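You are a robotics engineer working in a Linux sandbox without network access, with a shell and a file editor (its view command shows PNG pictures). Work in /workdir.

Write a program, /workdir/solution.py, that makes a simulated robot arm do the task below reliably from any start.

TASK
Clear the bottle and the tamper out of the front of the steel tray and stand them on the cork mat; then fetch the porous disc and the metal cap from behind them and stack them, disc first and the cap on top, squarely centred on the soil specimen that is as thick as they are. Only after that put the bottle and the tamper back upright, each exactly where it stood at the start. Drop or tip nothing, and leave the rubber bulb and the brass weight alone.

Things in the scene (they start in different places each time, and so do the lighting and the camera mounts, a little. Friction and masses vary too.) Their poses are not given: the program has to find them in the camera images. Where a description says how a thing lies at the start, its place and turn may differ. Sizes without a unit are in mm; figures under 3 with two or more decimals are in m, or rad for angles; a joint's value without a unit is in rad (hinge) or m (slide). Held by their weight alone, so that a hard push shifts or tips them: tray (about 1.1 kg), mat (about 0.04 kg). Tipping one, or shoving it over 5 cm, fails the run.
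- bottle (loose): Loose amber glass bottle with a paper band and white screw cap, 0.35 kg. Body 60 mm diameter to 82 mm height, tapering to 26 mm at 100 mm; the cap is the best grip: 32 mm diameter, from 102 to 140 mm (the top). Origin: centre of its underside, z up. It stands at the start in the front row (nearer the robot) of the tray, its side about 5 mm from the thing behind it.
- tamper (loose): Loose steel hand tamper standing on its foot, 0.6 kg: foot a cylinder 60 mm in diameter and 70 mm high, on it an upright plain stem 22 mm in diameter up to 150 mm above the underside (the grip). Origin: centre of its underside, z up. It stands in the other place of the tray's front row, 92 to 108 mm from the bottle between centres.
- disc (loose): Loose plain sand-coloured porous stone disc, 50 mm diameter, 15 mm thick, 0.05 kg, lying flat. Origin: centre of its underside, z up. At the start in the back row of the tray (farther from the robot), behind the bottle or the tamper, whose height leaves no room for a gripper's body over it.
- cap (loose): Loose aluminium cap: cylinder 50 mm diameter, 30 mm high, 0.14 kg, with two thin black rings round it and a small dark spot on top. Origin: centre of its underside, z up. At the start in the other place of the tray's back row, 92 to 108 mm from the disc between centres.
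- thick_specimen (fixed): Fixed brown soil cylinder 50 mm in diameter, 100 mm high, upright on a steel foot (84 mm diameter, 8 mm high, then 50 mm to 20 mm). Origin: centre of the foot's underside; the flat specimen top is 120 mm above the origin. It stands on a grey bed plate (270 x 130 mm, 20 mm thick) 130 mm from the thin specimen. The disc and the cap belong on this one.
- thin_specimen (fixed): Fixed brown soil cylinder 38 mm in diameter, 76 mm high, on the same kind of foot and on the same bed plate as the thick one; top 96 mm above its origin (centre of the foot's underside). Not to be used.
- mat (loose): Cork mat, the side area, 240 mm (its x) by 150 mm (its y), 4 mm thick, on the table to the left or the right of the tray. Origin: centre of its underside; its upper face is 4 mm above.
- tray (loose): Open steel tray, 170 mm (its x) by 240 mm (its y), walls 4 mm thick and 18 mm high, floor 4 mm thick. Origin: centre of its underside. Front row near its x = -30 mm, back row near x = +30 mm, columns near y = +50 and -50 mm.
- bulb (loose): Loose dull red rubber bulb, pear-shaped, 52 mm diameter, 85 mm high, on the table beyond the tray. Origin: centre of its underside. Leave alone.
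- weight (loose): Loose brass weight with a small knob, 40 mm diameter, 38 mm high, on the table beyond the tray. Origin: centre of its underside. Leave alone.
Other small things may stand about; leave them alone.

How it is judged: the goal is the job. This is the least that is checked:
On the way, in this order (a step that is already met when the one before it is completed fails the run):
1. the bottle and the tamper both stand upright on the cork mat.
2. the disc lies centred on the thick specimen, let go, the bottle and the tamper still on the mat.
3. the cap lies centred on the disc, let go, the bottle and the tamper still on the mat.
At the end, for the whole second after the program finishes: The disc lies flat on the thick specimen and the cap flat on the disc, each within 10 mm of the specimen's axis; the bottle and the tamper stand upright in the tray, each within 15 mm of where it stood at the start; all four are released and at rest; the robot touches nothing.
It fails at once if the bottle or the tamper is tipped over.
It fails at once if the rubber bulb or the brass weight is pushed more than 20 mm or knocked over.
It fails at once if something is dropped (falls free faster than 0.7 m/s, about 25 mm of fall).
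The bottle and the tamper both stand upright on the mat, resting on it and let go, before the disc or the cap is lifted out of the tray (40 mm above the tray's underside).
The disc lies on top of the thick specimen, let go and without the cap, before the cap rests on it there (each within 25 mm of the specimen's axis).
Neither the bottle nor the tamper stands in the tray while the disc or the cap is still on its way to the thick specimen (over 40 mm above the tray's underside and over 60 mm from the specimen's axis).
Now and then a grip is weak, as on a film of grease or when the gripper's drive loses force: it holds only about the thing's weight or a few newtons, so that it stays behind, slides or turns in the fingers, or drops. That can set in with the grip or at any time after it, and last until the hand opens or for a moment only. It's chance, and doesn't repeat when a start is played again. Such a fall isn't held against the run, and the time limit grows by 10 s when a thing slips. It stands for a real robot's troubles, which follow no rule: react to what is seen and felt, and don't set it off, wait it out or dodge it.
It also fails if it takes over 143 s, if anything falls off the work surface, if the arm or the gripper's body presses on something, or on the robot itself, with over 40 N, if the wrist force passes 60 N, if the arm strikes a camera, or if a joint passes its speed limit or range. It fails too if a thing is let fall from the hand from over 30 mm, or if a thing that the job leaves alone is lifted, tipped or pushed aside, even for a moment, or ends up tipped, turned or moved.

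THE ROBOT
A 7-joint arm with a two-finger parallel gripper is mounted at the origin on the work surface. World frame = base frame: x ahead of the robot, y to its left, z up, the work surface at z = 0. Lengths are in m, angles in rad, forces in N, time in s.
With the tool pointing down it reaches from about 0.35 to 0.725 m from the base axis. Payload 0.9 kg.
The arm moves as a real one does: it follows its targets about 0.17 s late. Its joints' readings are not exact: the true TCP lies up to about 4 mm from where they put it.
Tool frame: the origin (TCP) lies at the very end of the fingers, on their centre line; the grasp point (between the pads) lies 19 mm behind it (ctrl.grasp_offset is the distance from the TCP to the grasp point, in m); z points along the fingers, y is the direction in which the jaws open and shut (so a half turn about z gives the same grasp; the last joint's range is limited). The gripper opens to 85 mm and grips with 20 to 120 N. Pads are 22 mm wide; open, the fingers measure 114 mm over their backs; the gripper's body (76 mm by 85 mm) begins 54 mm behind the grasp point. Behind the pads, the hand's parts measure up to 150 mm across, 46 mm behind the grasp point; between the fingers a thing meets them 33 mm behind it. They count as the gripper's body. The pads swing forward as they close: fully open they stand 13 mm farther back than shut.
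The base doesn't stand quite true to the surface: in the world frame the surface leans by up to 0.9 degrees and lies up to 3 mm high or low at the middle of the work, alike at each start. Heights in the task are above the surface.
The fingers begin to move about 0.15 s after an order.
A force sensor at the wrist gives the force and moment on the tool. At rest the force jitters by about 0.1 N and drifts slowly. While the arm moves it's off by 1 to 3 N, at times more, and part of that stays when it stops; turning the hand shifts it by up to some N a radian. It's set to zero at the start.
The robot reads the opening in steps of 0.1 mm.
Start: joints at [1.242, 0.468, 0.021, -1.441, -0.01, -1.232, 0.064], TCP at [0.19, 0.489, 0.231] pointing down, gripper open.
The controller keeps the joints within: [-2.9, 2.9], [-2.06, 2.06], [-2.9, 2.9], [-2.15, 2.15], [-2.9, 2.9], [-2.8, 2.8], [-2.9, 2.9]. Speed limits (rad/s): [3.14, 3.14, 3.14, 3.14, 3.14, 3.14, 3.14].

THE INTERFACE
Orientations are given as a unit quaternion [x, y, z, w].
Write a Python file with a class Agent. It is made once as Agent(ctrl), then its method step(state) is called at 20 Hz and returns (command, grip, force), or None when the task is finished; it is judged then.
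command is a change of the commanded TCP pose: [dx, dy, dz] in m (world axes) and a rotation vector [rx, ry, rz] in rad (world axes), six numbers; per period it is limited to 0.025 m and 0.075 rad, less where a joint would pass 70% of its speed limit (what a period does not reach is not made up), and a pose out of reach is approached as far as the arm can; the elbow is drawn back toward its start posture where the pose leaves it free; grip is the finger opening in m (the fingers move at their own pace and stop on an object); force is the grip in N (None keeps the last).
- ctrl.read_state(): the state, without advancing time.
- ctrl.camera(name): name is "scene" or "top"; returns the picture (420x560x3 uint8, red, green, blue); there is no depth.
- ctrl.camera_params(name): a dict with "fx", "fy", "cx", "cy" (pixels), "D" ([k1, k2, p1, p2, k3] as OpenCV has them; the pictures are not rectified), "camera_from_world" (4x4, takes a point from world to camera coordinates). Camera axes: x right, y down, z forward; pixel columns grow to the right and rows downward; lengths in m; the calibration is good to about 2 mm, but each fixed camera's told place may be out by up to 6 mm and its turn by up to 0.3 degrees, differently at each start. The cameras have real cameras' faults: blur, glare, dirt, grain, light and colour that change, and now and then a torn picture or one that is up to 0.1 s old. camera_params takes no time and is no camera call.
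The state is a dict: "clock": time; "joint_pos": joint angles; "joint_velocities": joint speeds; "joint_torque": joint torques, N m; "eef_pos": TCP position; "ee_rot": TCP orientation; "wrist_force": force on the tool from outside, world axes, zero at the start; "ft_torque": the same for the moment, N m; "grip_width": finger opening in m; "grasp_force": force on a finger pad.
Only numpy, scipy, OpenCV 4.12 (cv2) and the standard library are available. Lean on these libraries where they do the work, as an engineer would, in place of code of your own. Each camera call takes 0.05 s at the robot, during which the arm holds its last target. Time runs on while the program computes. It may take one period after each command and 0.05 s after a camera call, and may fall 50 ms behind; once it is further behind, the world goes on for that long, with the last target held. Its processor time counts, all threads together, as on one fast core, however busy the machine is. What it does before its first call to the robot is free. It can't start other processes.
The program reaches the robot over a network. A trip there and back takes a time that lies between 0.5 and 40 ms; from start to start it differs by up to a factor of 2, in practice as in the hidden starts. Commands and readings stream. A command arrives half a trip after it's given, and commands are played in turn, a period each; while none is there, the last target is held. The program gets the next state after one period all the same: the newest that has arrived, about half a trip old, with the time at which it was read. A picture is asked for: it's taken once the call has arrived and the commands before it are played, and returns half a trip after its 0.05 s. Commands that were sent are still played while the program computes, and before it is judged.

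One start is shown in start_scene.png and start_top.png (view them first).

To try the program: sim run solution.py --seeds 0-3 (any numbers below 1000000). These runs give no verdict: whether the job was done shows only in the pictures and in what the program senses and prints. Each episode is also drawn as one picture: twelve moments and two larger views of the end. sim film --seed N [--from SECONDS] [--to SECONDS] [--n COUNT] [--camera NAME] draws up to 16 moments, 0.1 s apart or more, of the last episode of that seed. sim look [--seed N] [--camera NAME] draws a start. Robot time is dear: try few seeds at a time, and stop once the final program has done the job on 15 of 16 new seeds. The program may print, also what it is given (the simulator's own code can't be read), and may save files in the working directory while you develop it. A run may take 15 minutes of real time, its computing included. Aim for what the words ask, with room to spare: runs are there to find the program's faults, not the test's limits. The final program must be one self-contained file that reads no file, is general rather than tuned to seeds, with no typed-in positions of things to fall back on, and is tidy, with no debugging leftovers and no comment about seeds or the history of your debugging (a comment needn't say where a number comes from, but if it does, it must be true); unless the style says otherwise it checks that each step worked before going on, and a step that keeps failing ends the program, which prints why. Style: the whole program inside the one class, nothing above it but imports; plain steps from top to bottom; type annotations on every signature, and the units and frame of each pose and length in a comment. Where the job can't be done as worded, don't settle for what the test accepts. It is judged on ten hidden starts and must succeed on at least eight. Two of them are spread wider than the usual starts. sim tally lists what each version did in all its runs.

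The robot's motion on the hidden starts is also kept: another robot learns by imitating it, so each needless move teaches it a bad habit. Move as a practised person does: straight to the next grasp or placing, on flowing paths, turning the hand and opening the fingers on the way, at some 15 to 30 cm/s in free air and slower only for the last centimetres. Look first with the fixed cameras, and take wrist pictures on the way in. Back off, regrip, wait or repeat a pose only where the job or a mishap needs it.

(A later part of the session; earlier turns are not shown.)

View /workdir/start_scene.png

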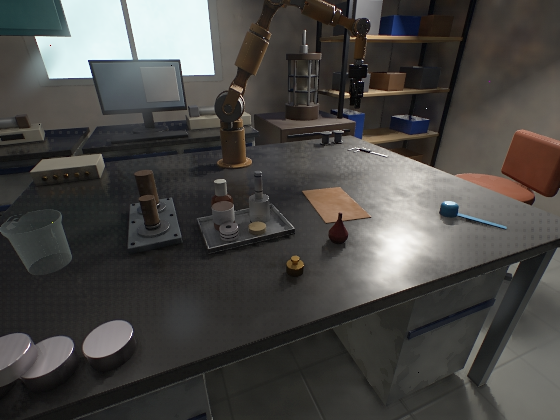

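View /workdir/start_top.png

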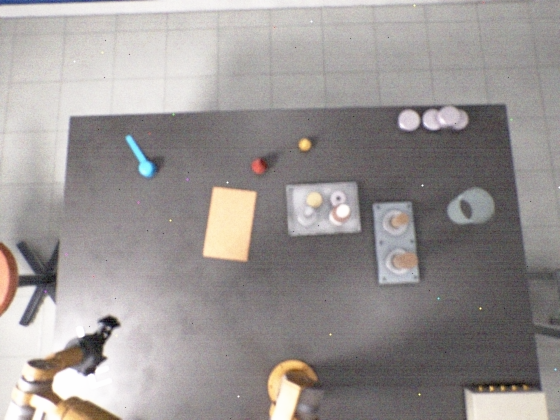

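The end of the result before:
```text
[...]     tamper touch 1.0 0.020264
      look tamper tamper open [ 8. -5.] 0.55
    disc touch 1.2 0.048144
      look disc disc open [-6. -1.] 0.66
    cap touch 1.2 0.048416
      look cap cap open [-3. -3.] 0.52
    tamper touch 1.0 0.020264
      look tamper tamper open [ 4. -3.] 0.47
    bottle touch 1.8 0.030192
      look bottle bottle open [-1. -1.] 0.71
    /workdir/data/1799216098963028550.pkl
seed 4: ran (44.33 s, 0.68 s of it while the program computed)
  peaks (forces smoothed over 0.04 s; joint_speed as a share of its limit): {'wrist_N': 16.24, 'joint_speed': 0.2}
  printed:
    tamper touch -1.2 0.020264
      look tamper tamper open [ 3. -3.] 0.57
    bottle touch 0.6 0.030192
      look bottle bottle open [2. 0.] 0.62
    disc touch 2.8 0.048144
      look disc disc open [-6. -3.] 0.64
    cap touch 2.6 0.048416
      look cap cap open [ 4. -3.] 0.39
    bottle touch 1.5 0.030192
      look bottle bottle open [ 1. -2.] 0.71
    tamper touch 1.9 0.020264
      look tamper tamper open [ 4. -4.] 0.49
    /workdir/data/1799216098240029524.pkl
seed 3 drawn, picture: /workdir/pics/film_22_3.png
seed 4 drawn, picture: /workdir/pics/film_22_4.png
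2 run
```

View /workdir/pics/film_22_3.png

```bash
cd /workdir; python3 -c "import matplotlib" ; cat > pl.py <<'E'
import pickle,numpy as np,sys
np.set_printoptions(precision=1,suppress=True,linewidth=200,formatter={'float':'{:6.1f}'.format})
L=pickle.load(open(f'logs/{sys.argv[1]}.pkl','rb'))['log']
k=int(sys.argv[4]) if len(sys.argv)>4 else 1
for tag,s,t,p,o in L[::k]:
    if float(sys.argv[2])<=s['clock']<=float(sys.argv[3]): print('%.2f %-13s'%(s['clock'],tag),t[:3]*1e3,(p[:3]-t[:3])*1e3,s['wrist_force'],'%.1f %.1f'%(s['grip_width']*1e3,s['grasp_force']))
E
python3 pl.py 3 10.3 23.5
```

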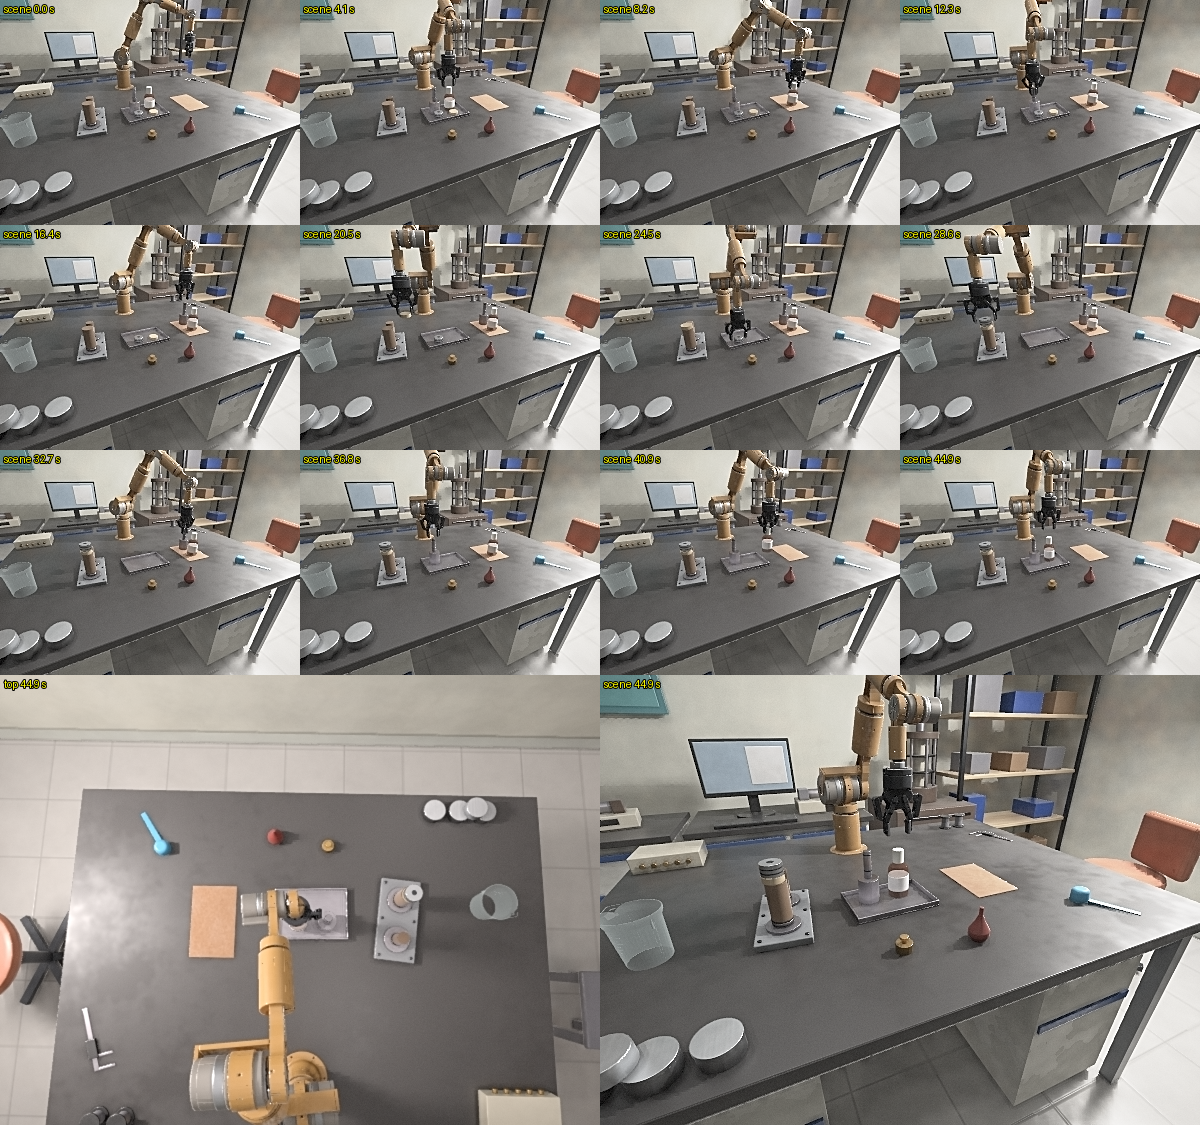

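```text
10.32 tamper reach  [ 493.4  -55.2  171.4] [   5.9   54.1    7.6] [  -1.0   -1.7   -0.6] 44.1 0.0
10.38 tamper reach  [ 492.8  -61.0  169.6] [   5.2   46.6    8.4] [  -0.4    0.7   -0.4] 44.1 0.0
10.43 tamper reach  [ 492.4  -64.7  167.6] [   4.3   37.8    9.4] [  -1.6   -1.7   -1.2] 44.1 0.0
10.47 tamper reach  [ 492.4  -65.5  164.2] [   3.3   27.6   11.9] [  -0.6   -1.1   -1.1] 44.1 0.0
10.53 tamper reach  [ 492.4  -65.5  158.8] [   2.4   18.4   16.6] [  -0.7   -0.8   -0.5] 44.1 0.0
10.57 tamper reach  [ 492.4  -65.5  151.5] [   1.8   11.1   23.0] [  -0.4   -0.9   -0.4] 44.1 0.0
10.62 tamper reach  [ 492.4  -65.5  144.2] [   1.6    6.1   28.5] [  -0.3   -1.8   -1.0] 44.1 0.0
10.68 tamper reach  [ 492.4  -65.5  137.9] [   1.5    3.2   31.3] [  -0.6   -1.0   -0.5] 44.1 0.0
10.72 tamper reach  [ 492.4  -65.5  132.4] [   1.4    1.9   31.7] [   0.8   -0.4   -0.8] 44.1 0.0
10.78 tamper reach  [ 492.4  -65.5  127.8] [   1.1    1.3   29.8] [  -0.5   -0.0   -1.3] 44.1 0.0
10.82 tamper reach  [ 492.4  -65.5  123.7] [   0.7    1.0   26.9] [  -0.8    0.7   -0.3] 44.1 0.0
10.88 tamper reach  [ 492.4  -65.5  120.3] [   0.2    0.7   23.8] [  -0.1   -0.4   -0.8] 44.1 0.0
10.93 tamper reach  [ 492.4  -65.5  117.3] [   0.0    0.4   20.9] [  -0.4   -0.2   -0.2] 44.1 0.0
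10.97 tamper reach  [ 492.4  -65.5  114.7] [  -0.1    0.1   18.2] [   0.5   -0.4   -0.7] 44.1 0.0
11.03 tamper reach  [ 492.4  -65.5  113.1] [  -0.2   -0.2   15.1] [  -0.4   -0.4   -0.3] 44.1 0.0
11.07 tamper reach  [ 492.4  -65.5  112.0] [  -0.2   -0.6   12.3] [  -0.2    0.1   -1.3] 44.1 0.0
11.12 tamper reach  [ 492.4  -65.5  112.0] [  -0.2   -0.7    8.9] [   0.2    0.2   -1.2] 44.1 0.0
11.18 tamper reach  [ 492.4  -65.5  112.0] [  -0.2   -0.5    6.0] [  -0.1    0.0   -0.9] 44.1 0.0
11.22 tamper close  [ 492.4  -65.5  112.0] [  -0.1   -0.3    3.8] [  -0.4   -0.1   -0.2] 44.1 0.0
11.28 tamper close  [ 492.4  -65.5  112.0] [  -0.1   -0.0    2.3] [  -0.3   -0.2   -1.1] 44.1 0.0
11.32 tamper close  [ 492.4  -65.5  112.0] [  -0.0    0.1    1.5] [  -0.3   -0.4   -1.1] 44.1 0.0
11.38 tamper close  [ 492.4  -65.5  112.0] [   0.1    0.2    1.2] [  -0.1   -0.1   -0.6] 44.1 0.0
11.43 tamper close  [ 492.4  -65.5  112.0] [   0.2    0.3    1.0] [  -0.2   -0.3   -0.7] 41.6 0.0
11.47 tamper close  [ 492.4  -65.5  112.0] [   0.3    0.4    0.9] [  -0.3   -0.1   -0.8] 34.4 0.0
11.53 tamper close  [ 492.4  -65.5  112.0] [   0.3    0.5    0.8] [  -0.2   -0.2   -0.8] 26.9 0.0
11.57 tamper close  [ 492.4  -65.5  112.0] [   0.4    0.8    0.9] [  -1.8   -4.0    8.7] 20.4 78.6
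11.62 tamper close  [ 492.4  -65.5  112.0] [   0.4    0.7    0.9] [  -1.1    1.5   10.4] 20.3 78.2
11.68 tamper close  [ 492.4  -65.5  112.0] [   0.5    0.7    0.9] [  -1.8    0.3   11.6] 20.3 78.3
11.72 tamper close  [ 492.4  -65.5  112.0] [   0.5    0.7    0.9] [  -2.2    0.9   13.3] 20.3 78.5
11.78 tamper close  [ 492.4  -65.5  112.0] [   0.5    0.7    0.9] [  -2.8    1.1   14.5] 20.3 78.5
11.82 tamper close  [ 492.4  -65.5  112.0] [   0.5    0.7    0.9] [  -3.3    1.3   15.8] 20.3 78.4
11.88 tamper close  [ 492.4  -65.5  112.0] [   0.6    0.7    0.9] [  -3.8    1.4   17.1] 20.3 78.6
11.93 tamper close  [ 492.4  -65.5  112.0] [   0.6    0.7    0.9] [  -4.0    1.6   18.2] 20.3 78.8
11.97 tamper close  [ 492.4  -65.5  112.0] [   0.6    0.7    0.9] [  -4.5    1.7   19.3] 20.3 78.9
12.03 tamper carry  [ 492.4  -65.5  113.1] [   0.6    0.7   -0.3] [  -5.0    1.8   20.6] 20.3 79.1
12.07 tamper carry  [ 492.4  -65.5  115.9] [   0.7    0.7   -3.1] [  -5.1    1.9   21.7] 20.3 79.2
12.12 tamper carry  [ 492.4  -65.5  120.8] [   0.7    0.6   -8.0] [  -3.9    1.6   20.6] 20.3 79.4
12.18 tamper carry  [ 492.4  -65.5  127.6] [   0.7    0.6  -14.8] [  -3.5    1.4   16.8] 20.3 79.3
12.22 tamper carry  [ 492.4  -65.5  136.1] [   0.6    0.7  -23.1] [   0.3   -0.5    1.1] 20.3 77.9
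12.28 tamper carry  [ 492.4  -65.5  143.2] [  -0.4    1.0  -30.0] [   1.0   -0.2   -8.5] 20.3 78.3
12.32 tamper carry  [ 492.4  -65.5  148.4] [  -3.1    1.5  -33.3] [  -0.5    0.1   -9.4] 20.3 78.4
12.38 tamper carry  [ 492.2  -64.5  151.7] [  -4.7    0.6  -31.8] [  -2.2    0.5   -9.2] 20.3 78.4
12.43 tamper carry  [ 491.5  -60.8  153.7] [  -3.4   -3.5  -26.7] [  -0.4   -0.4   -8.6] 20.3 78.4
12.47 tamper carry  [ 490.5  -55.0  155.4] [  -0.9   -9.6  -21.0] [  -0.3   -1.1   -7.1] 20.3 78.4
12.53 tamper carry  [ 489.2  -47.0  157.0] [   1.4  -17.5  -16.0] [   0.2   -0.8   -6.2] 20.3 78.4
12.57 tamper carry  [ 487.5  -37.2  158.4] [   3.4  -27.2  -12.3] [   0.5   -1.1   -7.1] 20.3 78.4
12.62 tamper carry  [ 485.5  -25.3  159.7] [   5.2  -37.6   -9.8] [   0.1   -2.8   -7.2] 20.3 78.4
12.68 tamper carry  [ 483.2  -11.9  160.8] [   7.0  -47.0   -8.0] [  -0.6   -1.7   -7.6] 20.3 78.4
12.72 tamper carry  [ 480.9    1.7  161.7] [   9.5  -54.0   -6.0] [   0.9   -0.7   -6.9] 20.3 78.4
12.78 tamper carry  [ 478.5   15.3  162.4] [  11.6  -58.6   -4.5] [   1.1   -1.6   -7.5] 20.3 78.4
12.82 tamper carry  [ 476.2   28.9  163.0] [  12.5  -61.4   -3.4] [   0.2   -1.6   -8.1] 20.3 78.4
12.88 tamper carry  [ 473.9   42.5  163.4] [  12.7  -62.9   -2.6] [  -0.1   -1.1   -7.6] 20.3 78.4
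12.93 tamper carry  [ 471.6   56.2  163.8] [  12.7  -63.6   -2.0] [   1.2    0.1   -8.7] 20.3 78.4
12.97 tamper carry  [ 469.2   69.8  164.0] [  12.7  -63.8   -1.3] [   0.5    0.6   -7.7] 20.3 78.4
13.03 tamper carry  [ 466.9   83.4  164.2] [  12.6  -63.9   -0.7] [   0.8   -0.2   -6.8] 20.3 78.4
13.07 tamper carry  [ 464.6   97.1  164.2] [  12.5  -63.9   -0.2] [  -0.1   -1.6   -6.9] 20.3 78.4
13.12 tamper carry  [ 462.3  110.7  164.2] [  12.4  -63.9    0.3] [  -0.8   -1.1   -6.8] 20.3 78.4
13.18 tamper carry  [ 459.9  124.3  164.1] [  12.4  -63.9    0.7] [   0.4   -0.3   -8.2] 20.3 78.4
13.22 tamper carry  [ 457.6  138.0  163.9] [  12.4  -63.9    1.2] [  -1.4   -0.6   -7.5] 20.3 78.4
13.28 tamper carry  [ 455.3  151.6  163.6] [  12.5  -63.9    1.6] [  -0.4   -2.3   -7.7] 20.3 78.4
13.32 tamper carry  [ 452.9  165.2  163.3] [  12.3  -63.9    1.9] [  -0.3   -0.8   -6.6] 20.3 78.4
13.38 tamper carry  [ 450.6  178.9  162.8] [  11.8  -64.0    2.2] [   1.5   -1.3   -5.6] 20.3 78.4
13.43 tamper carry  [ 448.3  192.5  162.2] [  11.1  -64.3    2.9] [  -1.1   -1.2   -6.7] 20.3 78.4
13.47 tamper carry  [ 446.0  206.1  161.6] [  10.8  -64.4    4.0] [   0.7   -0.7   -7.4] 20.3 78.4
13.53 tamper carry  [ 443.6  219.7  160.7] [  10.9  -64.4    4.9] [  -0.0   -1.4   -9.4] 20.3 78.4
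13.57 tamper carry  [ 441.3  233.3  159.8] [  11.1  -64.4    5.7] [  -0.9   -0.8   -9.7] 20.3 78.4
13.62 tamper carry  [ 439.0  246.9  158.6] [  11.1  -64.4    6.4] [  -0.1   -1.8   -8.5] 20.3 78.4
13.68 tamper carry  [ 436.7  260.4  157.2] [  11.1  -64.3    7.2] [  -0.7   -0.9   -8.0] 20.3 78.4
13.72 tamper carry  [ 434.6  272.6  155.6] [  10.8  -62.9    8.1] [  -1.0   -0.8   -8.4] 20.3 78.4
13.78 tamper carry  [ 432.8  283.1  153.9] [  10.3  -59.8    9.0] [   0.0   -1.4   -6.2] 20.3 78.4
13.82 tamper carry  [ 431.3  292.0  151.9] [   9.5  -55.2    9.8] [   0.6   -1.8   -7.1] 20.3 78.4
13.88 tamper carry  [ 430.0  299.4  149.8] [   8.6  -49.3   10.7] [  -1.1   -1.6   -7.3] 20.3 78.4
13.93 tamper carry  [ 429.1  304.8  147.4] [   7.3  -42.0   11.7] [  -0.2    0.7   -8.1] 20.3 78.4
13.97 tamper carry  [ 428.6  307.8  144.8] [   5.7  -33.5   12.6] [  -1.2    1.5   -8.0] 20.3 78.4
14.03 tamper carry  [ 428.5  308.4  141.3] [   4.0  -24.1   14.3] [  -2.1    1.6   -7.2] 20.3 78.4
14.07 tamper carry  [ 428.5  308.4  136.4] [   2.4  -15.7   17.1] [  -2.1    1.5   -6.7] 20.3 78.4
14.12 tamper carry  [ 428.5  308.4  132.1] [   0.9   -9.4   19.1] [  -1.6    1.9   -7.2] 20.3 78.4
14.18 tamper carry  [ 428.5  308.4  128.3] [  -0.2   -5.3   20.0] [  -0.6    0.5   -7.1] 20.3 78.4
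14.22 tamper carry  [ 428.5  308.4  125.0] [  -0.3   -2.5   19.7] [  -0.6   -0.9   -7.8] 20.3 78.4
14.28 tamper carry  [ 428.5  308.4  122.2] [   0.5   -0.2   19.0] [  -0.1    0.6   -7.7] 20.3 78.4
14.32 tamper carry  [ 428.5  308.4  119.8] [   1.2    1.4   17.6] [   0.7    0.5   -7.4] 20.3 78.4
14.38 tamper carry  [ 428.5  308.4  118.0] [   1.0    2.0   15.3] [   0.2    0.6   -7.4] 20.3 78.4
14.43 tamper feel   [ 428.5  308.4  117.0] [   0.5    1.7   12.3] [   0.0   -0.0   -7.7] 20.3 78.4
14.47 tamper feel   [ 428.5  308.4  116.0] [   0.3    1.1    9.8] [  -0.3   -0.3   -8.1] 20.3 78.4
14.53 tamper feel   [ 428.5  308.4  115.0] [   0.3    0.5    7.9] [  -0.1    0.2   -8.3] 20.3 78.4
14.57 tamper feel   [ 428.5  308.4  114.0] [   0.5    0.2    6.7] [  -0.4   -0.7   -8.0] 20.3 78.4
14.62 tamper feel   [ 428.5  308.4  113.0] [   0.6    0.1    6.1] [  -0.2   -0.6   -8.1] 20.3 78.4
14.68 tamper feel   [ 428.5  308.4  112.0] [   0.7    0.0    5.8] [  -0.4   -0.5   -8.0] 20.3 78.4
14.72 tamper feel   [ 428.5  308.4  111.0] [   0.8    0.0    5.8] [  -0.5   -0.2   -7.4] 20.3 78.4
14.78 tamper feel   [ 428.5  308.4  110.0] [   0.8    0.1    5.7] [  -0.1   -0.2   -7.6] 20.3 78.4
14.82 tamper feel   [ 428.5  308.4  109.0] [   0.6    0.2    5.7] [  -0.3   -0.3   -7.5] 20.3 78.4
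14.88 tamper feel   [ 428.5  308.4  108.0] [   0.5    0.3    5.6] [  -0.3   -0.4   -7.5] 20.3 78.4
14.93 tamper open   [ 428.5  308.4  113.0] [   0.9    0.3    0.0] [   0.1   -1.2    6.6] 20.3 79.8
14.97 tamper open   [ 428.5  308.4  113.0] [   1.1    0.3   -0.0] [  -2.7   -0.9    9.5] 20.3 80.2
15.03 tamper open   [ 428.5  308.4  113.0] [   1.2    0.4   -0.0] [  -3.6   -1.5   12.7] 20.3 80.6
15.07 tamper open   [ 428.5  308.4  113.0] [   1.1    0.4   -0.0] [  -2.8   -1.7   11.7] 20.3 80.5
15.12 tamper open   [ 428.5  308.4  113.0] [   1.0    0.4   -0.2] [   0.1   -0.5   -1.5] 22.7 0.0
15.18 tamper open   [ 428.5  308.4  113.0] [   0.9    0.4   -0.2] [  -0.4   -0.8   -0.7] 29.9 0.0
15.22 tamper open   [ 428.5  308.4  113.0] [   0.8    0.5   -0.2] [  -0.2   -0.4   -0.5] 37.3 0.0
15.28 tamper open   [ 428.5  308.4  113.0] [   0.6    0.3   -0.2] [  -0.4   -0.4   -0.4] 43.5 0.0
15.32 tamper open   [ 428.5  308.4  113.0] [   0.3    0.1   -0.2] [  -0.3   -0.2   -0.2] 43.9 0.0
15.38 tamper open   [ 428.5  308.4  113.0] [   0.1    0.0   -0.2] [   0.2   -0.2   -0.3] 44.1 0.0
15.43 tamper open   [ 428.5  308.4  113.0] [  -0.1   -0.1   -0.2] [   0.1   -0.2   -0.3] 44.1 0.0
15.47 tamper open   [ 428.5  308.4  113.0] [  -0.2   -0.1   -0.2] [  -0.0   -0.3   -0.4] 44.1 0.0
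15.53 disc reach    [ 428.5  308.4  114.4] [  -0.3   -0.2   -1.4] [   0.2   -0.4   -0.5] 44.1 0.0
15.66 disc reach    [ 428.5  308.4  117.0] [   0.0    0.1   -3.7] [   0.4   -0.5   -0.1] 44.1 0.0
15.71 disc reach    [ 428.5  308.4  121.9] [   0.0    0.1   -8.5] [   0.4   -0.4   -0.4] 44.1 0.0
15.76 disc reach    [ 428.5  308.4  128.7] [  -0.0    0.1  -15.2] [   0.5   -0.4   -0.5] 44.1 0.0
15.81 disc reach    [ 428.5  308.4  137.6] [  -0.2   -0.0  -23.7] [   0.3   -0.3   -0.9] 44.1 0.0
15.86 disc reach    [ 428.5  308.4  147.5] [  -0.5   -0.2  -32.0] [  -0.4   -0.3   -1.8] 44.1 0.0
15.91 disc reach    [ 428.5  308.4  155.7] [  -0.7   -0.3  -36.5] [   0.1   -0.3   -1.7] 44.1 0.0
15.96 disc reach    [ 428.5  308.4  162.0] [  -0.6   -0.3  -36.9] [   0.3   -0.7   -1.3] 44.1 0.0
16.01 disc reach    [ 428.5  308.4  166.3] [  -0.4   -0.2  -33.5] [  -0.2   -0.8   -1.1] 44.1 0.0
16.06 disc reach    [ 429.4  306.3  168.9] [  -0.9    2.1  -27.7] [  -1.4   -0.4   -1.4] 44.1 0.0
16.11 disc reach    [ 431.3  301.9  170.9] [  -2.4    6.7  -21.4] [  -0.6    0.0   -1.5] 44.1 0.0
16.16 disc reach    [ 434.0  295.5  172.5] [  -4.9   13.2  -16.0] [   0.1    0.2   -0.2] 44.1 0.0
16.21 disc reach    [ 437.5  287.2  173.8] [  -8.3   21.4  -11.7] [   0.3    0.0    0.5] 44.1 0.0
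16.26 disc reach    [ 441.8  277.1  174.7] [ -12.2   30.3   -8.6] [  -0.2    0.6    0.9] 44.1 0.0
16.31 disc reach    [ 446.8  265.1  175.2] [ -16.3   39.3   -6.3] [  -0.1    0.2    0.4] 44.1 0.0
16.36 disc reach    [ 452.2  252.3  175.1] [ -19.7   47.5   -4.1] [  -0.9   -0.5   -0.3] 44.1 0.0
16.41 disc reach    [ 457.6  239.6  174.6] [ -21.6   54.3   -1.4] [  -2.0    0.0   -0.2] 44.1 0.0
16.46 disc reach    [ 463.0  226.8  173.7] [ -22.5   58.9    1.3] [  -0.7    0.1   -0.0] 44.1 0.0
16.51 disc reach    [ 468.4  214.1  172.4] [ -23.0   61.1    3.6] [  -1.4   -0.2    0.3] 44.1 0.0
16.56 disc reach    [ 473.8  201.4  170.7] [ -23.6   61.8    5.7] [   0.4   -0.3   -0.0] 44.1 0.0
16.61 disc reach    [ 479.1  188.8  168.6] [ -24.1   61.7    7.7] [  -0.5   -0.4    1.1] 44.1 0.0
16.66 disc reach    [ 484.4  176.3  166.1] [ -24.2   61.6    9.6] [  -0.3   -0.3    0.5] 46.4 0.0
16.71 disc reach    [ 489.7  163.8  163.2] [ -24.0   61.5   11.6] [   0.1   -1.6    1.0] 53.4 0.0
16.76 disc reach    [ 495.0  151.4  159.8] [ -23.8   61.3   14.1] [   0.9   -0.7   -0.4] 60.8 0.0
16.81 disc reach    [ 500.2  139.1  156.0] [ -23.4   61.0   17.3] [  -0.4    0.1   -1.3] 68.0 0.0
16.86 disc reach    [ 505.3  127.0  151.6] [ -22.9   60.6   20.3] [   0.1    0.5   -0.3] 71.8 0.0
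16.91 disc reach    [ 510.3  115.1  146.6] [ -22.5   60.0   23.1] [  -0.7    1.3   -0.1] 71.9 0.0
16.96 disc reach    [ 515.3  103.4  141.0] [ -22.1   59.2   25.7] [   0.4    0.7    0.9] 71.9 0.0
17.01 disc reach    [ 520.1   92.0  134.7] [ -21.7   58.3   28.5] [   0.2    0.0    0.5] 71.9 0.0
17.06 disc reach    [ 524.7   81.1  127.6] [ -21.2   57.0   31.5] [   0.2    0.7    1.1] 71.9 0.0
17.11 disc reach    [ 529.1   70.6  119.7] [ -20.7   55.3   34.7] [   0.9   -0.1    1.1] 71.9 0.0
17.16 disc reach    [ 533.3   60.9  110.7] [ -20.2   53.1   38.2] [   0.6    0.6   -1.8] 71.9 0.0
17.21 disc reach    [ 537.0   52.0  100.7] [ -19.4   50.3   42.0] [   0.8   -0.8   -0.1] 71.9 0.0
17.26 disc reach    [ 540.3   44.3   89.7] [ -18.4   46.6   46.2] [   0.3   -1.3   -2.1] 71.9 0.0
17.31 disc reach    [ 542.9   38.1   78.1] [ -16.8   41.8   50.2] [   0.5   -0.8   -1.3] 71.9 0.0
17.36 disc reach    [ 544.7   33.9   67.3] [ -14.4   35.5   52.6] [   0.2   -1.7   -0.2] 71.9 0.0
17.41 disc reach    [ 545.8   31.3   57.6] [ -11.3   28.5   53.1] [   0.3   -1.5   -0.8] 71.9 0.0
17.46 disc reach    [ 546.4   29.8   49.0] [  -7.9   21.4   51.9] [  -0.1   -1.5   -1.1] 71.9 0.0
17.51 disc reach    [ 546.8   29.0   41.6] [  -4.3   14.8   49.2] [   0.5   -1.0   -1.6] 71.9 0.0
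17.56 disc reach    [ 546.9   28.7   35.1] [  -1.6    9.3   45.4] [  -0.5   -1.0    0.1] 71.9 0.0
17.61 disc reach    [ 546.9   28.7   29.5] [  -0.0    5.2   40.9] [  -0.6   -0.1   -0.2] 71.9 0.0
17.66 disc reach    [ 546.9   28.7   24.7] [   0.8    2.7   36.4] [   0.6   -1.7   -0.8] 71.9 0.0
17.71 disc reach    [ 546.9   28.7   20.5] [   1.4    1.1   32.2] [   1.4    0.1    0.1] 71.9 0.0
17.76 disc reach    [ 546.9   28.7   17.0] [   1.8    0.3   28.5] [   1.1   -0.6   -0.3] 71.9 0.0
17.81 disc reach    [ 546.9   28.7   13.9] [   1.9    0.0   25.0] [  -0.1    0.2   -0.0] 71.9 0.0
17.86 disc reach    [ 546.9   28.7   11.2] [   1.8    0.1   21.6] [  -0.7    0.6   -0.6] 71.9 0.0
17.91 disc reach    [ 546.9   28.7    9.0] [   1.4    0.3   18.4] [  -0.9   -0.1   -1.2] 71.9 0.0
17.96 disc reach    [ 546.9   28.7    8.0] [   1.1    0.4   14.8] [  -0.5   -0.4   -0.4] 71.9 0.0
18.01 disc reach    [ 546.9   28.7    8.0] [   0.9    0.5   10.8] [   0.0   -0.7   -0.7] 71.9 0.0
18.06 disc reach    [ 546.9   28.7    8.0] [   0.7    0.5    7.4] [  -0.2   -0.4   -0.9] 71.9 0.0
18.11 disc close    [ 546.9   28.7    8.0] [   0.5    0.5    4.8] [  -0.4   -0.8   -0.9] 71.9 0.0
18.16 disc close    [ 546.9   28.7    8.0] [   0.3    0.4    2.9] [   0.4   -1.1   -0.3] 71.9 0.0
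18.21 disc close    [ 546.9   28.7    8.0] [   0.3    0.4    1.9] [   0.5   -0.6   -0.3] 71.9 0.0
18.26 disc close    [ 546.9   28.7    8.0] [   0.3    0.4    1.5] [   0.4   -0.4   -0.4] 71.9 0.0
18.31 disc close    [ 546.9   28.7    8.0] [   0.4    0.4    1.3] [   0.5   -0.5   -0.2] 69.6 0.0
18.36 disc close    [ 546.9   28.7    8.0] [   0.4    0.3    1.2] [   0.4   -0.2   -0.2] 62.7 0.0
18.41 disc close    [ 546.9   28.7    8.0] [   0.4    0.3    1.1] [   0.3   -0.7    0.0] 55.4 0.0
18.46 disc close    [ 546.9   28.7    8.0] [   0.6    0.3    1.3] [  -5.1    0.6   12.9] 48.3 36.7
18.51 disc close    [ 546.9   28.7    8.0] [   0.7    0.3    1.3] [  -0.3    1.5   15.4] 48.3 35.1
18.56 disc close    [ 546.9   28.7    8.0] [   0.7    0.3    1.3] [  -0.4    1.4   15.5] 48.3 35.1
18.61 disc close    [ 546.9   28.7    8.0] [   0.7    0.3    1.3] [  -0.5    1.3   15.7] 48.3 35.1
18.66 disc close    [ 546.9   28.7    8.0] [   0.7    0.3    1.3] [  -0.4    1.2   15.6] 48.3 35.1
18.71 disc close    [ 546.9   28.7    8.0] [   0.7    0.3    1.3] [  -0.8    0.9   15.8] 48.3 35.1
18.76 disc close    [ 546.9   28.7    8.0] [   0.7    0.3    1.3] [  -0.8    0.9   16.0] 48.3 35.2
18.81 disc close    [ 546.9   28.7    8.0] [   0.7    0.3    1.3] [  -1.0    0.7   16.2] 48.3 35.2
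18.86 disc close    [ 546.9   28.7    8.0] [   0.7    0.3    1.3] [  -1.1    0.8   16.1] 48.3 35.2
18.91 disc carry    [ 546.9   28.7    9.0] [   0.7    0.3    0.3] [  -1.0    0.5   16.3] 48.3 35.2
18.96 disc carry    [ 546.9   28.7   11.9] [   0.7    0.3   -2.6] [  -1.4    0.6   16.4] 48.3 35.2
19.01 disc carry    [ 546.9   28.7   16.8] [   0.7    0.3   -7.6] [  -1.6    0.7   16.9] 48.3 35.2
19.06 disc carry    [ 546.9   28.7   23.7] [   0.7    0.3  -14.4] [  -1.7    0.6   17.5] 48.3 35.2
19.11 disc carry    [ 546.9   28.7   32.6] [   0.7    0.4  -23.2] [   0.8   -0.2    4.8] 48.1 35.1
19.16 disc carry    [ 546.9   27.9   43.3] [  -0.2    1.1  -33.3] [   1.0   -0.3   -2.0] 48.1 36.1
19.21 disc carry    [ 547.1   25.7   55.8] [  -2.1    3.2  -43.4] [   0.9   -0.2   -1.7] 48.1 36.1
19.26 disc carry    [ 547.4   21.6   69.0] [  -3.9    7.2  -51.5] [  -0.3   -0.5   -1.3] 48.1 36.1
19.31 disc carry    [ 547.8   15.8   81.6] [  -4.4   12.8  -56.3] [   0.3   -0.7   -2.4] 48.1 36.1
19.36 disc carry    [ 548.3    8.4   93.3] [  -4.3   19.5  -58.2] [  -0.4   -1.3   -1.1] 48.1 36.1
19.41 disc carry    [ 548.9   -0.4  104.0] [  -4.3   26.7  -57.7] [   0.2   -0.5   -1.3] 48.1 36.1
19.46 disc carry    [ 549.6  -10.2  113.8] [  -4.4   33.6  -55.4] [  -0.2    0.2   -1.3] 48.1 36.1
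19.51 disc carry    [ 550.3  -20.8  122.6] [  -4.4   39.8  -52.0] [   1.1   -0.7   -1.7] 48.1 36.1
19.56 disc carry    [ 551.1  -32.2  130.5] [  -4.4   45.0  -48.0] [   1.7    1.2   -0.9] 48.1 36.1
19.61 disc carry    [ 551.9  -44.1  137.7] [  -4.4   49.3  -43.9] [   0.3    0.9    0.2] 48.1 36.1
19.66 disc carry    [ 552.8  -56.3  144.1] [  -4.5   52.7  -39.9] [   0.1    0.3    0.6] 48.1 36.1
19.71 disc carry    [ 553.6  -68.9  149.8] [  -4.6   55.5  -36.1] [   0.3   -0.4   -0.6] 48.1 36.1
19.76 disc carry    [ 554.5  -81.8  155.0] [  -4.7   57.6  -32.7] [   1.1   -0.7    0.3] 48.1 36.1
19.81 disc carry    [ 555.4  -94.8  159.6] [  -4.7   59.3  -29.5] [   2.4   -1.8    0.7] 48.1 36.1
19.86 disc carry    [ 556.3 -108.0  163.7] [  -4.8   60.7  -26.7] [   0.9   -0.2   -0.5] 48.1 36.1
19.91 disc carry    [ 557.2 -121.3  167.4] [  -4.9   61.8  -24.1] [  -1.2    0.1   -0.4] 48.1 36.1
19.96 disc carry    [ 558.2 -134.8  170.6] [  -4.9   62.7  -21.7] [  -1.8   -0.7    0.1] 48.1 36.1
20.01 disc carry    [ 559.1 -148.3  173.5] [  -5.0   63.4  -19.5] [  -0.5    0.4   -1.0] 48.1 36.1
20.06 disc carry    [ 560.0 -161.9  176.0] [  -5.0   64.0  -16.9] [  -0.2    0.5   -1.5] 48.1 36.1
20.11 disc carry    [ 561.0 -175.6  178.1] [  -4.8   64.4  -13.7] [  -0.1   -1.2   -2.1] 48.1 36.1
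20.16 disc carry    [ 561.9 -189.3  180.0] [  -4.6   64.7  -10.9] [  -0.7   -0.4   -1.6] 48.1 36.1
20.21 disc carry    [ 562.9 -203.1  181.5] [  -4.5   65.1   -8.8] [  -0.6    0.1   -1.2] 48.1 36.1
20.26 disc carry    [ 563.8 -216.8  182.6] [  -4.5   65.3   -7.0] [   0.4   -0.7   -1.0] 48.1 36.1
20.31 disc carry    [ 564.8 -230.6  183.4] [  -4.6   65.6   -5.4] [  -1.6    0.6   -1.7] 48.1 36.1
20.36 disc carry    [ 565.7 -244.5  183.9] [  -4.6   65.8   -3.8] [  -0.5    0.4   -0.9] 48.1 36.1
20.41 disc carry    [ 566.7 -258.3  184.0] [  -4.6   65.9   -2.2] [  -0.5   -1.1   -1.2] 48.1 36.1
20.46 disc carry    [ 567.6 -270.9  183.6] [  -4.5   64.8   -0.4] [   0.2   -1.2   -0.8] 48.1 36.1
20.51 disc carry    [ 568.3 -281.8  182.9] [  -4.3   62.0    1.4] [  -1.1   -0.5    1.1] 48.1 36.1
20.56 disc carry    [ 569.0 -291.2  181.9] [  -3.9   57.5    3.2] [   1.1   -0.3   -0.2] 48.1 36.1
20.61 disc carry    [ 569.5 -299.1  180.5] [  -3.5   51.9    4.9] [   0.7    0.0    0.4] 48.1 36.1
20.66 disc carry    [ 569.9 -305.1  178.8] [  -3.1   44.9    6.5] [   0.1   -1.7   -1.0] 48.1 36.1
20.71 disc carry    [ 570.2 -308.8  176.7] [  -2.7   36.8    8.1] [  -1.0   -2.2   -1.3] 48.1 36.1
20.76 disc carry    [ 570.2 -309.7  173.3] [  -2.2   27.2   10.6] [  -0.7   -1.7   -1.5] 48.1 36.1
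20.81 disc carry    [ 570.2 -309.7  168.5] [  -1.7   18.3   14.2] [   0.0   -1.1   -0.8] 48.1 36.1
20.86 disc carry    [ 570.2 -309.7  164.1] [  -1.3   11.1   17.0] [   0.2   -1.5   -0.5] 48.1 36.1
20.91 disc carry    [ 570.2 -309.7  160.3] [  -1.0    6.1   18.6] [   0.7   -1.2   -0.1] 48.1 36.1
20.96 disc carry    [ 570.2 -309.7  157.1] [  -1.4    3.5   18.7] [  -0.1   -0.5   -0.2] 48.1 36.1
21.01 disc carry    [ 570.2 -309.7  154.2] [  -0.7    2.0   18.3] [  -0.0   -0.1   -0.9] 48.1 36.1
21.06 disc carry    [ 570.2 -309.7  151.8] [   0.7    1.0   17.4] [  -0.1   -0.5   -1.2] 48.1 36.1
21.11 disc carry    [ 570.2 -309.7  150.0] [   1.1    0.8   15.5] [  -0.3   -0.1   -0.7] 48.1 36.1
21.16 disc feel     [ 570.2 -309.7  149.0] [   1.0    1.0   12.7] [   0.5   -0.2   -0.9] 48.1 36.1
21.21 disc feel     [ 570.2 -309.7  148.0] [   0.8    1.1   10.2] [   0.7   -0.2   -1.2] 48.1 36.1
21.26 disc feel     [ 570.2 -309.7  147.0] [   0.6    1.1    8.2] [  -0.1    0.2   -1.1] 48.1 36.1
21.31 disc feel     [ 570.2 -309.7  146.0] [   0.5    1.0    6.9] [   0.2   -0.1   -1.2] 48.1 36.1
21.36 disc feel     [ 570.2 -309.7  145.0] [   0.4    0.9    6.2] [  -0.1    0.1   -1.1] 48.1 36.1
21.41 disc feel     [ 570.2 -309.7  144.0] [   0.4    0.7    5.9] [   0.2   -0.3   -0.8] 48.1 36.1
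21.46 disc feel     [ 570.2 -309.7  143.0] [   0.4    0.6    5.8] [   0.2   -0.1   -0.5] 48.1 36.1
21.51 disc feel     [ 570.2 -309.7  142.0] [   0.4    0.5    5.7] [   0.2    0.1   -0.5] 48.1 36.1
21.56 disc feel     [ 570.2 -309.7  141.0] [   0.4    0.4    5.6] [  -0.3    0.1   -0.5] 48.1 36.1
21.61 disc feel     [ 570.2 -309.7  140.0] [   0.3    0.4    5.6] [  -0.4   -0.4   -0.8] 48.1 36.1
21.66 disc open     [ 570.2 -309.7  145.2] [   0.4    0.2    0.0] [  -1.1    0.5    8.4] 48.1 36.9
21.71 disc open     [ 570.2 -309.7  145.2] [   0.9   -0.1    0.0] [  -0.5    0.8    9.8] 48.1 37.0
21.76 disc open     [ 570.2 -309.7  145.2] [   1.3   -0.4   -0.0] [  -0.6    1.0   12.2] 48.1 37.3
21.81 disc open     [ 570.2 -309.7  145.2] [   1.4   -0.5   -0.0] [  -0.8    0.9   12.7] 48.1 37.3
21.86 disc open     [ 570.2 -309.7  145.2] [   1.3   -0.4   -0.4] [   0.2    0.0   -1.4] 50.6 0.0
21.91 disc open     [ 570.2 -309.7  145.2] [   1.3   -0.1   -0.5] [   0.5   -0.0   -0.6] 57.7 0.0
21.96 disc open     [ 570.2 -309.7  145.2] [   0.9    0.1   -0.5] [  -0.1   -0.2   -0.4] 64.9 0.0
22.01 disc open     [ 570.2 -309.7  145.2] [   0.6    0.2   -0.5] [   0.2   -0.1    0.1] 71.3 0.0
22.06 disc open     [ 570.2 -309.7  145.2] [   0.4    0.2   -0.5] [   0.1   -0.2   -0.5] 71.9 0.0
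22.11 disc open     [ 570.2 -309.7  145.2] [   0.3    0.3   -0.6] [   0.5   -0.4   -0.3] 71.9 0.0
22.16 disc open     [ 570.2 -309.7  145.2] [   0.2    0.3   -0.6] [   0.0   -0.2   -0.7] 71.9 0.0
22.21 disc open     [ 570.2 -309.7  145.2] [   0.1    0.3   -0.6] [   0.2   -0.3   -0.5] 71.9 0.0
22.26 cap reach     [ 570.2 -309.7  146.2] [   0.1    0.3   -1.6] [   0.1   -0.1   -0.3] 71.9 0.0
22.39 cap reach     [ 570.2 -309.7  149.1] [   0.1    0.4   -4.5] [   0.1   -0.2   -0.4] 71.9 0.0
22.44 cap reach     [ 570.2 -309.7  154.0] [   0.1    0.4   -9.5] [   0.2   -0.2   -0.4] 71.9 0.0
22.49 cap reach     [ 570.2 -309.7  160.5] [  -0.1    0.5  -15.9] [  -0.0   -0.3   -0.3] 71.9 0.0
22.54 cap reach     [ 570.2 -309.7  165.6] [  -0.8    0.8  -20.7] [   0.4   -0.3   -0.1] 71.9 0.0
22.59 cap reach     [ 570.2 -308.8  169.0] [  -1.6    0.4  -22.5] [   0.1   -0.5   -0.7] 71.9 0.0
22.64 cap reach     [ 569.9 -305.4  171.3] [  -1.5   -2.9  -21.0] [   0.2   -0.1   -0.5] 71.9 0.0
22.69 cap reach     [ 569.5 -299.6  173.2] [  -0.6   -8.9  -17.6] [  -0.0   -0.5    0.7] 71.9 0.0
22.74 cap reach     [ 569.0 -291.7  174.7] [   0.6  -17.0  -13.6] [   1.5    0.1    0.2] 71.9 0.0
22.79 cap reach     [ 568.3 -281.8  175.8] [   1.5  -26.8  -10.1] [   0.7    0.3    0.1] 71.9 0.0
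22.84 cap reach     [ 567.5 -269.9  176.4] [   2.2  -37.7   -6.8] [   0.1   -1.1   -0.5] 71.9 0.0
22.89 cap reach     [ 566.5 -256.3  176.3] [   3.5  -47.9   -3.4] [  -0.4   -1.3    0.3] 71.9 0.0
22.94 cap reach     [ 565.5 -242.4  175.6] [   3.8  -54.7   -0.7] [   0.1   -1.5    1.8] 71.9 0.0
22.99 cap reach     [ 564.6 -228.7  174.3] [   4.4  -59.0    1.7] [   0.8   -1.3   -0.5] 71.9 0.0
23.04 cap reach     [ 563.6 -215.0  172.5] [   4.9  -61.7    4.3] [   1.3   -0.5   -0.2] 71.9 0.0
23.09 cap reach     [ 562.7 -201.3  170.1] [   5.1  -63.2    7.1] [  -0.4    0.0   -0.9] 71.9 0.0
23.14 cap reach     [ 561.7 -187.8  167.2] [   5.4  -63.7    9.9] [   0.5   -1.4    0.4] 71.9 0.0
23.19 cap reach     [ 560.8 -174.5  163.6] [   5.6  -63.6   12.8] [   0.6   -0.1    0.2] 71.9 0.0
23.24 cap reach     [ 559.8 -161.3  159.4] [   5.7  -63.1   15.7] [   0.2    0.2   -0.3] 71.9 0.0
23.29 cap reach     [ 558.9 -148.3  154.5] [   5.7  -62.4   18.7] [   0.5   -0.3   -0.1] 71.9 0.0
23.34 cap reach     [ 558.1 -135.7  148.9] [   5.8  -61.4   21.9] [   1.7   -1.8    0.1] 71.9 0.0
23.39 cap reach     [ 557.2 -123.5  142.3] [   5.7  -60.1   25.3] [   1.1   -0.2    0.6] 71.9 0.0
23.44 cap reach     [ 556.4 -111.9  134.9] [   5.7  -58.5   29.0] [   1.0    0.7   -0.5] 71.9 0.0
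23.49 cap reach     [ 555.6 -100.9  126.4] [   5.6  -56.3   33.0] [   0.2   -0.4   -0.4] 71.9 0.0
Traceback (most recent call last):
  File "<string>", line 1, in <module>
    import matplotlib
ModuleNotFoundError: No module named 'matplotlib'
```

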